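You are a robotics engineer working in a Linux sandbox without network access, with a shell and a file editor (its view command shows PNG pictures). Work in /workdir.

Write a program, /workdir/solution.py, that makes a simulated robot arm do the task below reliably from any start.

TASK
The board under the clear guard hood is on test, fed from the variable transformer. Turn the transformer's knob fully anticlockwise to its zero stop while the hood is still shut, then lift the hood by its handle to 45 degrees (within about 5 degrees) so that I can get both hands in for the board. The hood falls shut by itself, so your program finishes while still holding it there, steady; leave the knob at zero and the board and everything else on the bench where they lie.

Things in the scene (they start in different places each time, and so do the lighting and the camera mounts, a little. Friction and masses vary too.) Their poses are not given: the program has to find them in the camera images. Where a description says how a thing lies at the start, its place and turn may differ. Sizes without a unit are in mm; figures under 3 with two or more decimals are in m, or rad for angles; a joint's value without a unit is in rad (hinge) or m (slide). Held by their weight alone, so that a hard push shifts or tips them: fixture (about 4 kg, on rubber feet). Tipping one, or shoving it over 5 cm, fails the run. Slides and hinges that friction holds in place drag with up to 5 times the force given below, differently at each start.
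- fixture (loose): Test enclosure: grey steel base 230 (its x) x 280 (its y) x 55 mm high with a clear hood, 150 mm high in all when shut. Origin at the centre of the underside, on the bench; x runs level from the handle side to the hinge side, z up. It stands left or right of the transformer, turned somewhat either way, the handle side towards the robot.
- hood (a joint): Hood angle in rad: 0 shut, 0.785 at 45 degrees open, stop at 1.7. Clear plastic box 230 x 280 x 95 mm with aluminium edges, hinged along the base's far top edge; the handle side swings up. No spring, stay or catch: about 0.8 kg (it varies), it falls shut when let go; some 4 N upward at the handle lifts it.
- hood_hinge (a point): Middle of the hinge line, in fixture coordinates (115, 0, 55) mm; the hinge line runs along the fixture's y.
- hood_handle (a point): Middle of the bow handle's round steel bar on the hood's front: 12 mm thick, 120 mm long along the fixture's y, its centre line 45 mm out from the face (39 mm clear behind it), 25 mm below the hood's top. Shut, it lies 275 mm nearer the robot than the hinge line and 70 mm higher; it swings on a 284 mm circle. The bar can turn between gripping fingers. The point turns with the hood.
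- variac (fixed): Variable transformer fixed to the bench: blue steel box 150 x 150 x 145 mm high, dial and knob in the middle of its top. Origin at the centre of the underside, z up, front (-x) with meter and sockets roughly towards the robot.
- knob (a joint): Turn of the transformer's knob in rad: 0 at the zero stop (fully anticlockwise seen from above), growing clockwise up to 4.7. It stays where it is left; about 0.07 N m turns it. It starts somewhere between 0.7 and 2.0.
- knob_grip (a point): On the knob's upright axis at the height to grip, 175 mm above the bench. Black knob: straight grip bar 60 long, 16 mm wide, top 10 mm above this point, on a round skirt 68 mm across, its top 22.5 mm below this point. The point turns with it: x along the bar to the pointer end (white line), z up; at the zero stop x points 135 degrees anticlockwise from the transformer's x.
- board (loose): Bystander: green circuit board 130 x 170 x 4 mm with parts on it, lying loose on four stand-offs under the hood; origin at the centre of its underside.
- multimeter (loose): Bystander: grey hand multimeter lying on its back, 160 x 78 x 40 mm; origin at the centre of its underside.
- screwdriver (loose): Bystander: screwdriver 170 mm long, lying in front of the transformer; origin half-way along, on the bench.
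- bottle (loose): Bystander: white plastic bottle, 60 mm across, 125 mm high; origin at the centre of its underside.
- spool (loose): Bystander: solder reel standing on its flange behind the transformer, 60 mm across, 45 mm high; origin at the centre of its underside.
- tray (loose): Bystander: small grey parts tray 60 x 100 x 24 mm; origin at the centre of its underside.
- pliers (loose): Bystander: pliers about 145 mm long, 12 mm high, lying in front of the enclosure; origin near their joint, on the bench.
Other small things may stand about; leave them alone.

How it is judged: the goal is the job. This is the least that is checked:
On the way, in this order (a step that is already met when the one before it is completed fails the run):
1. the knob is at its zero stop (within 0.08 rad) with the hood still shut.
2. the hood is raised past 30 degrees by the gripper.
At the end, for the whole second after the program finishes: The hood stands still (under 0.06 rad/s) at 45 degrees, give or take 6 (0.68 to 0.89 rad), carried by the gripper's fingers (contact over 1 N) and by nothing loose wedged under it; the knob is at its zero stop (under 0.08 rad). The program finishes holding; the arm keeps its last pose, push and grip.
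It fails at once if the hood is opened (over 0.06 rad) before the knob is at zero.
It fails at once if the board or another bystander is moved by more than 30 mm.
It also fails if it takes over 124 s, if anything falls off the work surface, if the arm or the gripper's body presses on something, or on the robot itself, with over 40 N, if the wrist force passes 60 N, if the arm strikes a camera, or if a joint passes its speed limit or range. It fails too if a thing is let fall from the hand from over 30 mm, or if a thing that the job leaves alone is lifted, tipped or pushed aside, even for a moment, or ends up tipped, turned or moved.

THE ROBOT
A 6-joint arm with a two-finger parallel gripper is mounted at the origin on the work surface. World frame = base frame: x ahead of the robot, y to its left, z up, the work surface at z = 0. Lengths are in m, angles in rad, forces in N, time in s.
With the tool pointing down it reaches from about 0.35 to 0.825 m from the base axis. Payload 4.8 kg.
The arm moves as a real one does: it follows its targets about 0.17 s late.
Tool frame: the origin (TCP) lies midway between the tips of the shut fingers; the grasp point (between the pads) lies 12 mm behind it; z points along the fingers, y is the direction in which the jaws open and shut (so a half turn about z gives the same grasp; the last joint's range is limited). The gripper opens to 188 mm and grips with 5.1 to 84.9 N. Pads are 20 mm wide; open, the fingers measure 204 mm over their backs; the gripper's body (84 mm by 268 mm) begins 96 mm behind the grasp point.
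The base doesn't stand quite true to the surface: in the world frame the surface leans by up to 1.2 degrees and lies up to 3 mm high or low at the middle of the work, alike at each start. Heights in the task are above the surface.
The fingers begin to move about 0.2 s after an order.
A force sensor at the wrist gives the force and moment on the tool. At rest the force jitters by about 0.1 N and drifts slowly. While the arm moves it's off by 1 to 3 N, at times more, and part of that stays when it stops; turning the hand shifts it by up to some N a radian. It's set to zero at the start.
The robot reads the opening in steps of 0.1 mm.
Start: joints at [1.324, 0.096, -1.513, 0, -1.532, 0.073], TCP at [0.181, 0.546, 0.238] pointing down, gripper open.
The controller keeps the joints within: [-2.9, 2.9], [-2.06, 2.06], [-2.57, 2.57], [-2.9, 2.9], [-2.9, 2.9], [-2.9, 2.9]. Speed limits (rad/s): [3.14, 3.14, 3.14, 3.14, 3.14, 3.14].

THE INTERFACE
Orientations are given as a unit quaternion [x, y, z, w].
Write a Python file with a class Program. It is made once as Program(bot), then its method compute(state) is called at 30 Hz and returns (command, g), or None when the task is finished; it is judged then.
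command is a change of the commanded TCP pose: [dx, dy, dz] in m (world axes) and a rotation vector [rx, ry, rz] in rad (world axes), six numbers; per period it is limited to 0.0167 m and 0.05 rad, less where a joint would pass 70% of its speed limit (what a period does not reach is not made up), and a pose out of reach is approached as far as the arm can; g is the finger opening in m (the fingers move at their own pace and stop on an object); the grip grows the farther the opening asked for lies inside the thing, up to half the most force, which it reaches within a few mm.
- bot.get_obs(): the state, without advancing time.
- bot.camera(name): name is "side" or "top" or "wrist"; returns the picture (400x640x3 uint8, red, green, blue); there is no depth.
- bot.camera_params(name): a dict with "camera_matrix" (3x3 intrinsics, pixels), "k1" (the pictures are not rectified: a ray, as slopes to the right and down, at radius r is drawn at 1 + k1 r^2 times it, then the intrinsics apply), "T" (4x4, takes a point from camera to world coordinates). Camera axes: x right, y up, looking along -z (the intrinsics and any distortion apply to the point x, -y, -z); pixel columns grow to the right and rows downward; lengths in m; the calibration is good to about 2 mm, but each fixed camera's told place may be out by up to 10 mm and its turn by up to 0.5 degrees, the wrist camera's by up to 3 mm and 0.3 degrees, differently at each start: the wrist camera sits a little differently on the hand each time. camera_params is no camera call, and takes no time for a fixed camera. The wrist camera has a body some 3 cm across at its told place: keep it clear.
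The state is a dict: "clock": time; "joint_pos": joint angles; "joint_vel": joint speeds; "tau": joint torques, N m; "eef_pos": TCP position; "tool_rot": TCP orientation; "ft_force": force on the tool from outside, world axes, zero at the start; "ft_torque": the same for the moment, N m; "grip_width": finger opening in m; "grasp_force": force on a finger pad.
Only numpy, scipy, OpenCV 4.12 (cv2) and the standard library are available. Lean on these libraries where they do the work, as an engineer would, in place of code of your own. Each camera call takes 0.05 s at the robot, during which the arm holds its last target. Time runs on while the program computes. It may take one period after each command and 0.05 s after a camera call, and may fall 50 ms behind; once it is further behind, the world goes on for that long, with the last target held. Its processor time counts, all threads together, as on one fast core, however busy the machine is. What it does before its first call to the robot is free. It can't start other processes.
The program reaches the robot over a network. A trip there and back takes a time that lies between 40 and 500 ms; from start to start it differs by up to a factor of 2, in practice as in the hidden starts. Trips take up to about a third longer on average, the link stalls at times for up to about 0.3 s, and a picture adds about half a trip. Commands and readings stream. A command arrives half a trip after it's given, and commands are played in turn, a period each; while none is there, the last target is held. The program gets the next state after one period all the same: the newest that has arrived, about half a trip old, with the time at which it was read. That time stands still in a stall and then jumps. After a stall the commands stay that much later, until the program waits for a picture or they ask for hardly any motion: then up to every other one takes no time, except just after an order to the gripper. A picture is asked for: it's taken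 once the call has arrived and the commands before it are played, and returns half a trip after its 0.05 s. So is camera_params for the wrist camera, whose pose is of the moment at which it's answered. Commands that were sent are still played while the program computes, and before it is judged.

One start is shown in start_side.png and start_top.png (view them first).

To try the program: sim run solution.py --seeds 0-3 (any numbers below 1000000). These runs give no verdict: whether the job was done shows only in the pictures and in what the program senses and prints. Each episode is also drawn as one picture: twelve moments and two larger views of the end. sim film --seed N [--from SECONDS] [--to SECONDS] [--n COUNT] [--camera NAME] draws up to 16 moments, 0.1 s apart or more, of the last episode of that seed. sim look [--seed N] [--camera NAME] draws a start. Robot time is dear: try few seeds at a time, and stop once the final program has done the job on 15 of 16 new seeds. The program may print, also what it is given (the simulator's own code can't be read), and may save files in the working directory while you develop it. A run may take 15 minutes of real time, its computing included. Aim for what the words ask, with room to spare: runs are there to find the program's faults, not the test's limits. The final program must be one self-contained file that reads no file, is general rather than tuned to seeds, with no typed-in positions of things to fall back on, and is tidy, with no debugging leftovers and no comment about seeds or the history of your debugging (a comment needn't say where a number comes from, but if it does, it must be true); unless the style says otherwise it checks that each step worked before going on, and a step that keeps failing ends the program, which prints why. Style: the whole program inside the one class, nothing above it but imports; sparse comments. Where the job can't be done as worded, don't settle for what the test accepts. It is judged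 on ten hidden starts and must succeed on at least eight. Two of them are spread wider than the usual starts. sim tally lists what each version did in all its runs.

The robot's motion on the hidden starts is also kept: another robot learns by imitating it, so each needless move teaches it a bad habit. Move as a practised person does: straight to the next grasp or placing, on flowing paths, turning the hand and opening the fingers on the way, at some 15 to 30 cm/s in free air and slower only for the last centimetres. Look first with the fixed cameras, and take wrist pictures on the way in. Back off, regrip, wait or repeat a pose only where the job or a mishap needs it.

View /workdir/start_side.png

View /workdir/start_top.png

```bash
cd /workdir; ls -la; sim --help; sim run --help; sim look --help; sim film --help; nproc; python3 -V
```

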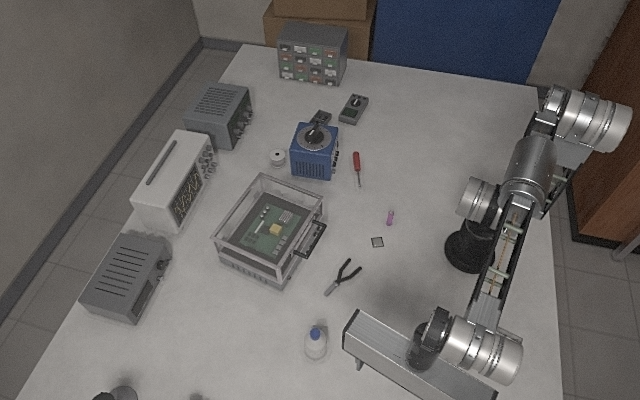

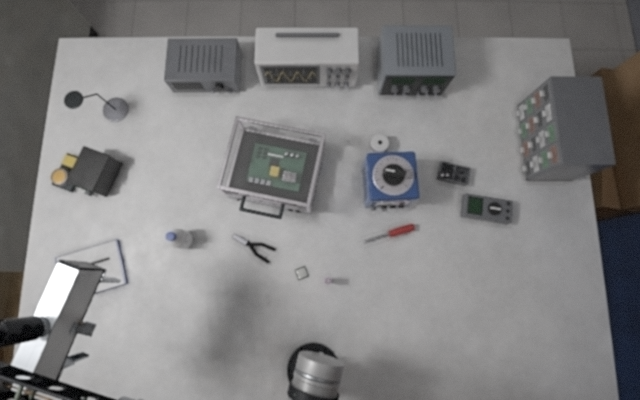

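```text
total 676
drwxr-xr-x  3 agent agent   4096 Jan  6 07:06 .
drwxr-xr-x 23 root  root    4096 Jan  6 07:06 ..
drwxr-xr-x  2 agent agent   4096 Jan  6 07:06 pics
-rw-r--r--  1 agent agent 379923 Jan  1  1970 start_side.png
-rw-r--r--  1 agent agent 298620 Jan  1  1970 start_top.png
usage: sim [-h] {run,look,film,tally} ...

positional arguments:
  {run,look,film,tally}

options:
  -h, --help            show this help message and exit
usage: sim run [-h] [--seeds SEEDS] [--film] program

positional arguments:
  program

options:
  -h, --help     show this help message and exit
  --seeds SEEDS
  --film
usage: sim look [-h] [--seed SEED] [--camera CAMERA]

options:
  -h, --help       show this help message and exit
  --seed SEED
  --camera CAMERA
usage: sim film [-h] [--seed SEED] [--from START] [--to STOP] [--n N]
                [--camera CAMERA]

options:
  -h, --help       show this help message and exit
  --seed SEED
  --from START
  --to STOP
  --n N
  --camera CAMERA
4
Python 3.13.15
```

```bash
cd /workdir; for s in 0 1 2 3 4 5; do sim look --seed $s; done; sim look --seed 0 --camera wrist; ls -la pics; python3 -c "import cv2,scipy,numpy;print(cv2.__version__,scipy.__version__,numpy.__version__)"; pip list 2>/dev/null
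```

```text
picture: /workdir/pics/look_1.png
picture: /workdir/pics/look_2.png
picture: /workdir/pics/look_3.png
picture: /workdir/pics/look_4.png
picture: /workdir/pics/look_5.png
picture: /workdir/pics/look_6.png
picture: /workdir/pics/look_7.png
total 2612
drwxr-xr-x 2 agent agent   4096 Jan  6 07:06 .
drwxr-xr-x 3 agent agent   4096 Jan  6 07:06 ..
-rw-r--r-- 1 agent agent 388075 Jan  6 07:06 look_1.png
-rw-r--r-- 1 agent agent 385996 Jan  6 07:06 look_2.png
-rw-r--r-- 1 agent agent 385500 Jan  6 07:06 look_3.png
-rw-r--r-- 1 agent agent 383165 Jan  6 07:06 look_4.png
-rw-r--r-- 1 agent agent 384857 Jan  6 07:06 look_5.png
-rw-r--r-- 1 agent agent 385527 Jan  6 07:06 look_6.png
-rw-r--r-- 1 agent agent 339286 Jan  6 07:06 look_7.png
4.12.0 1.16.1 2.3.5
```

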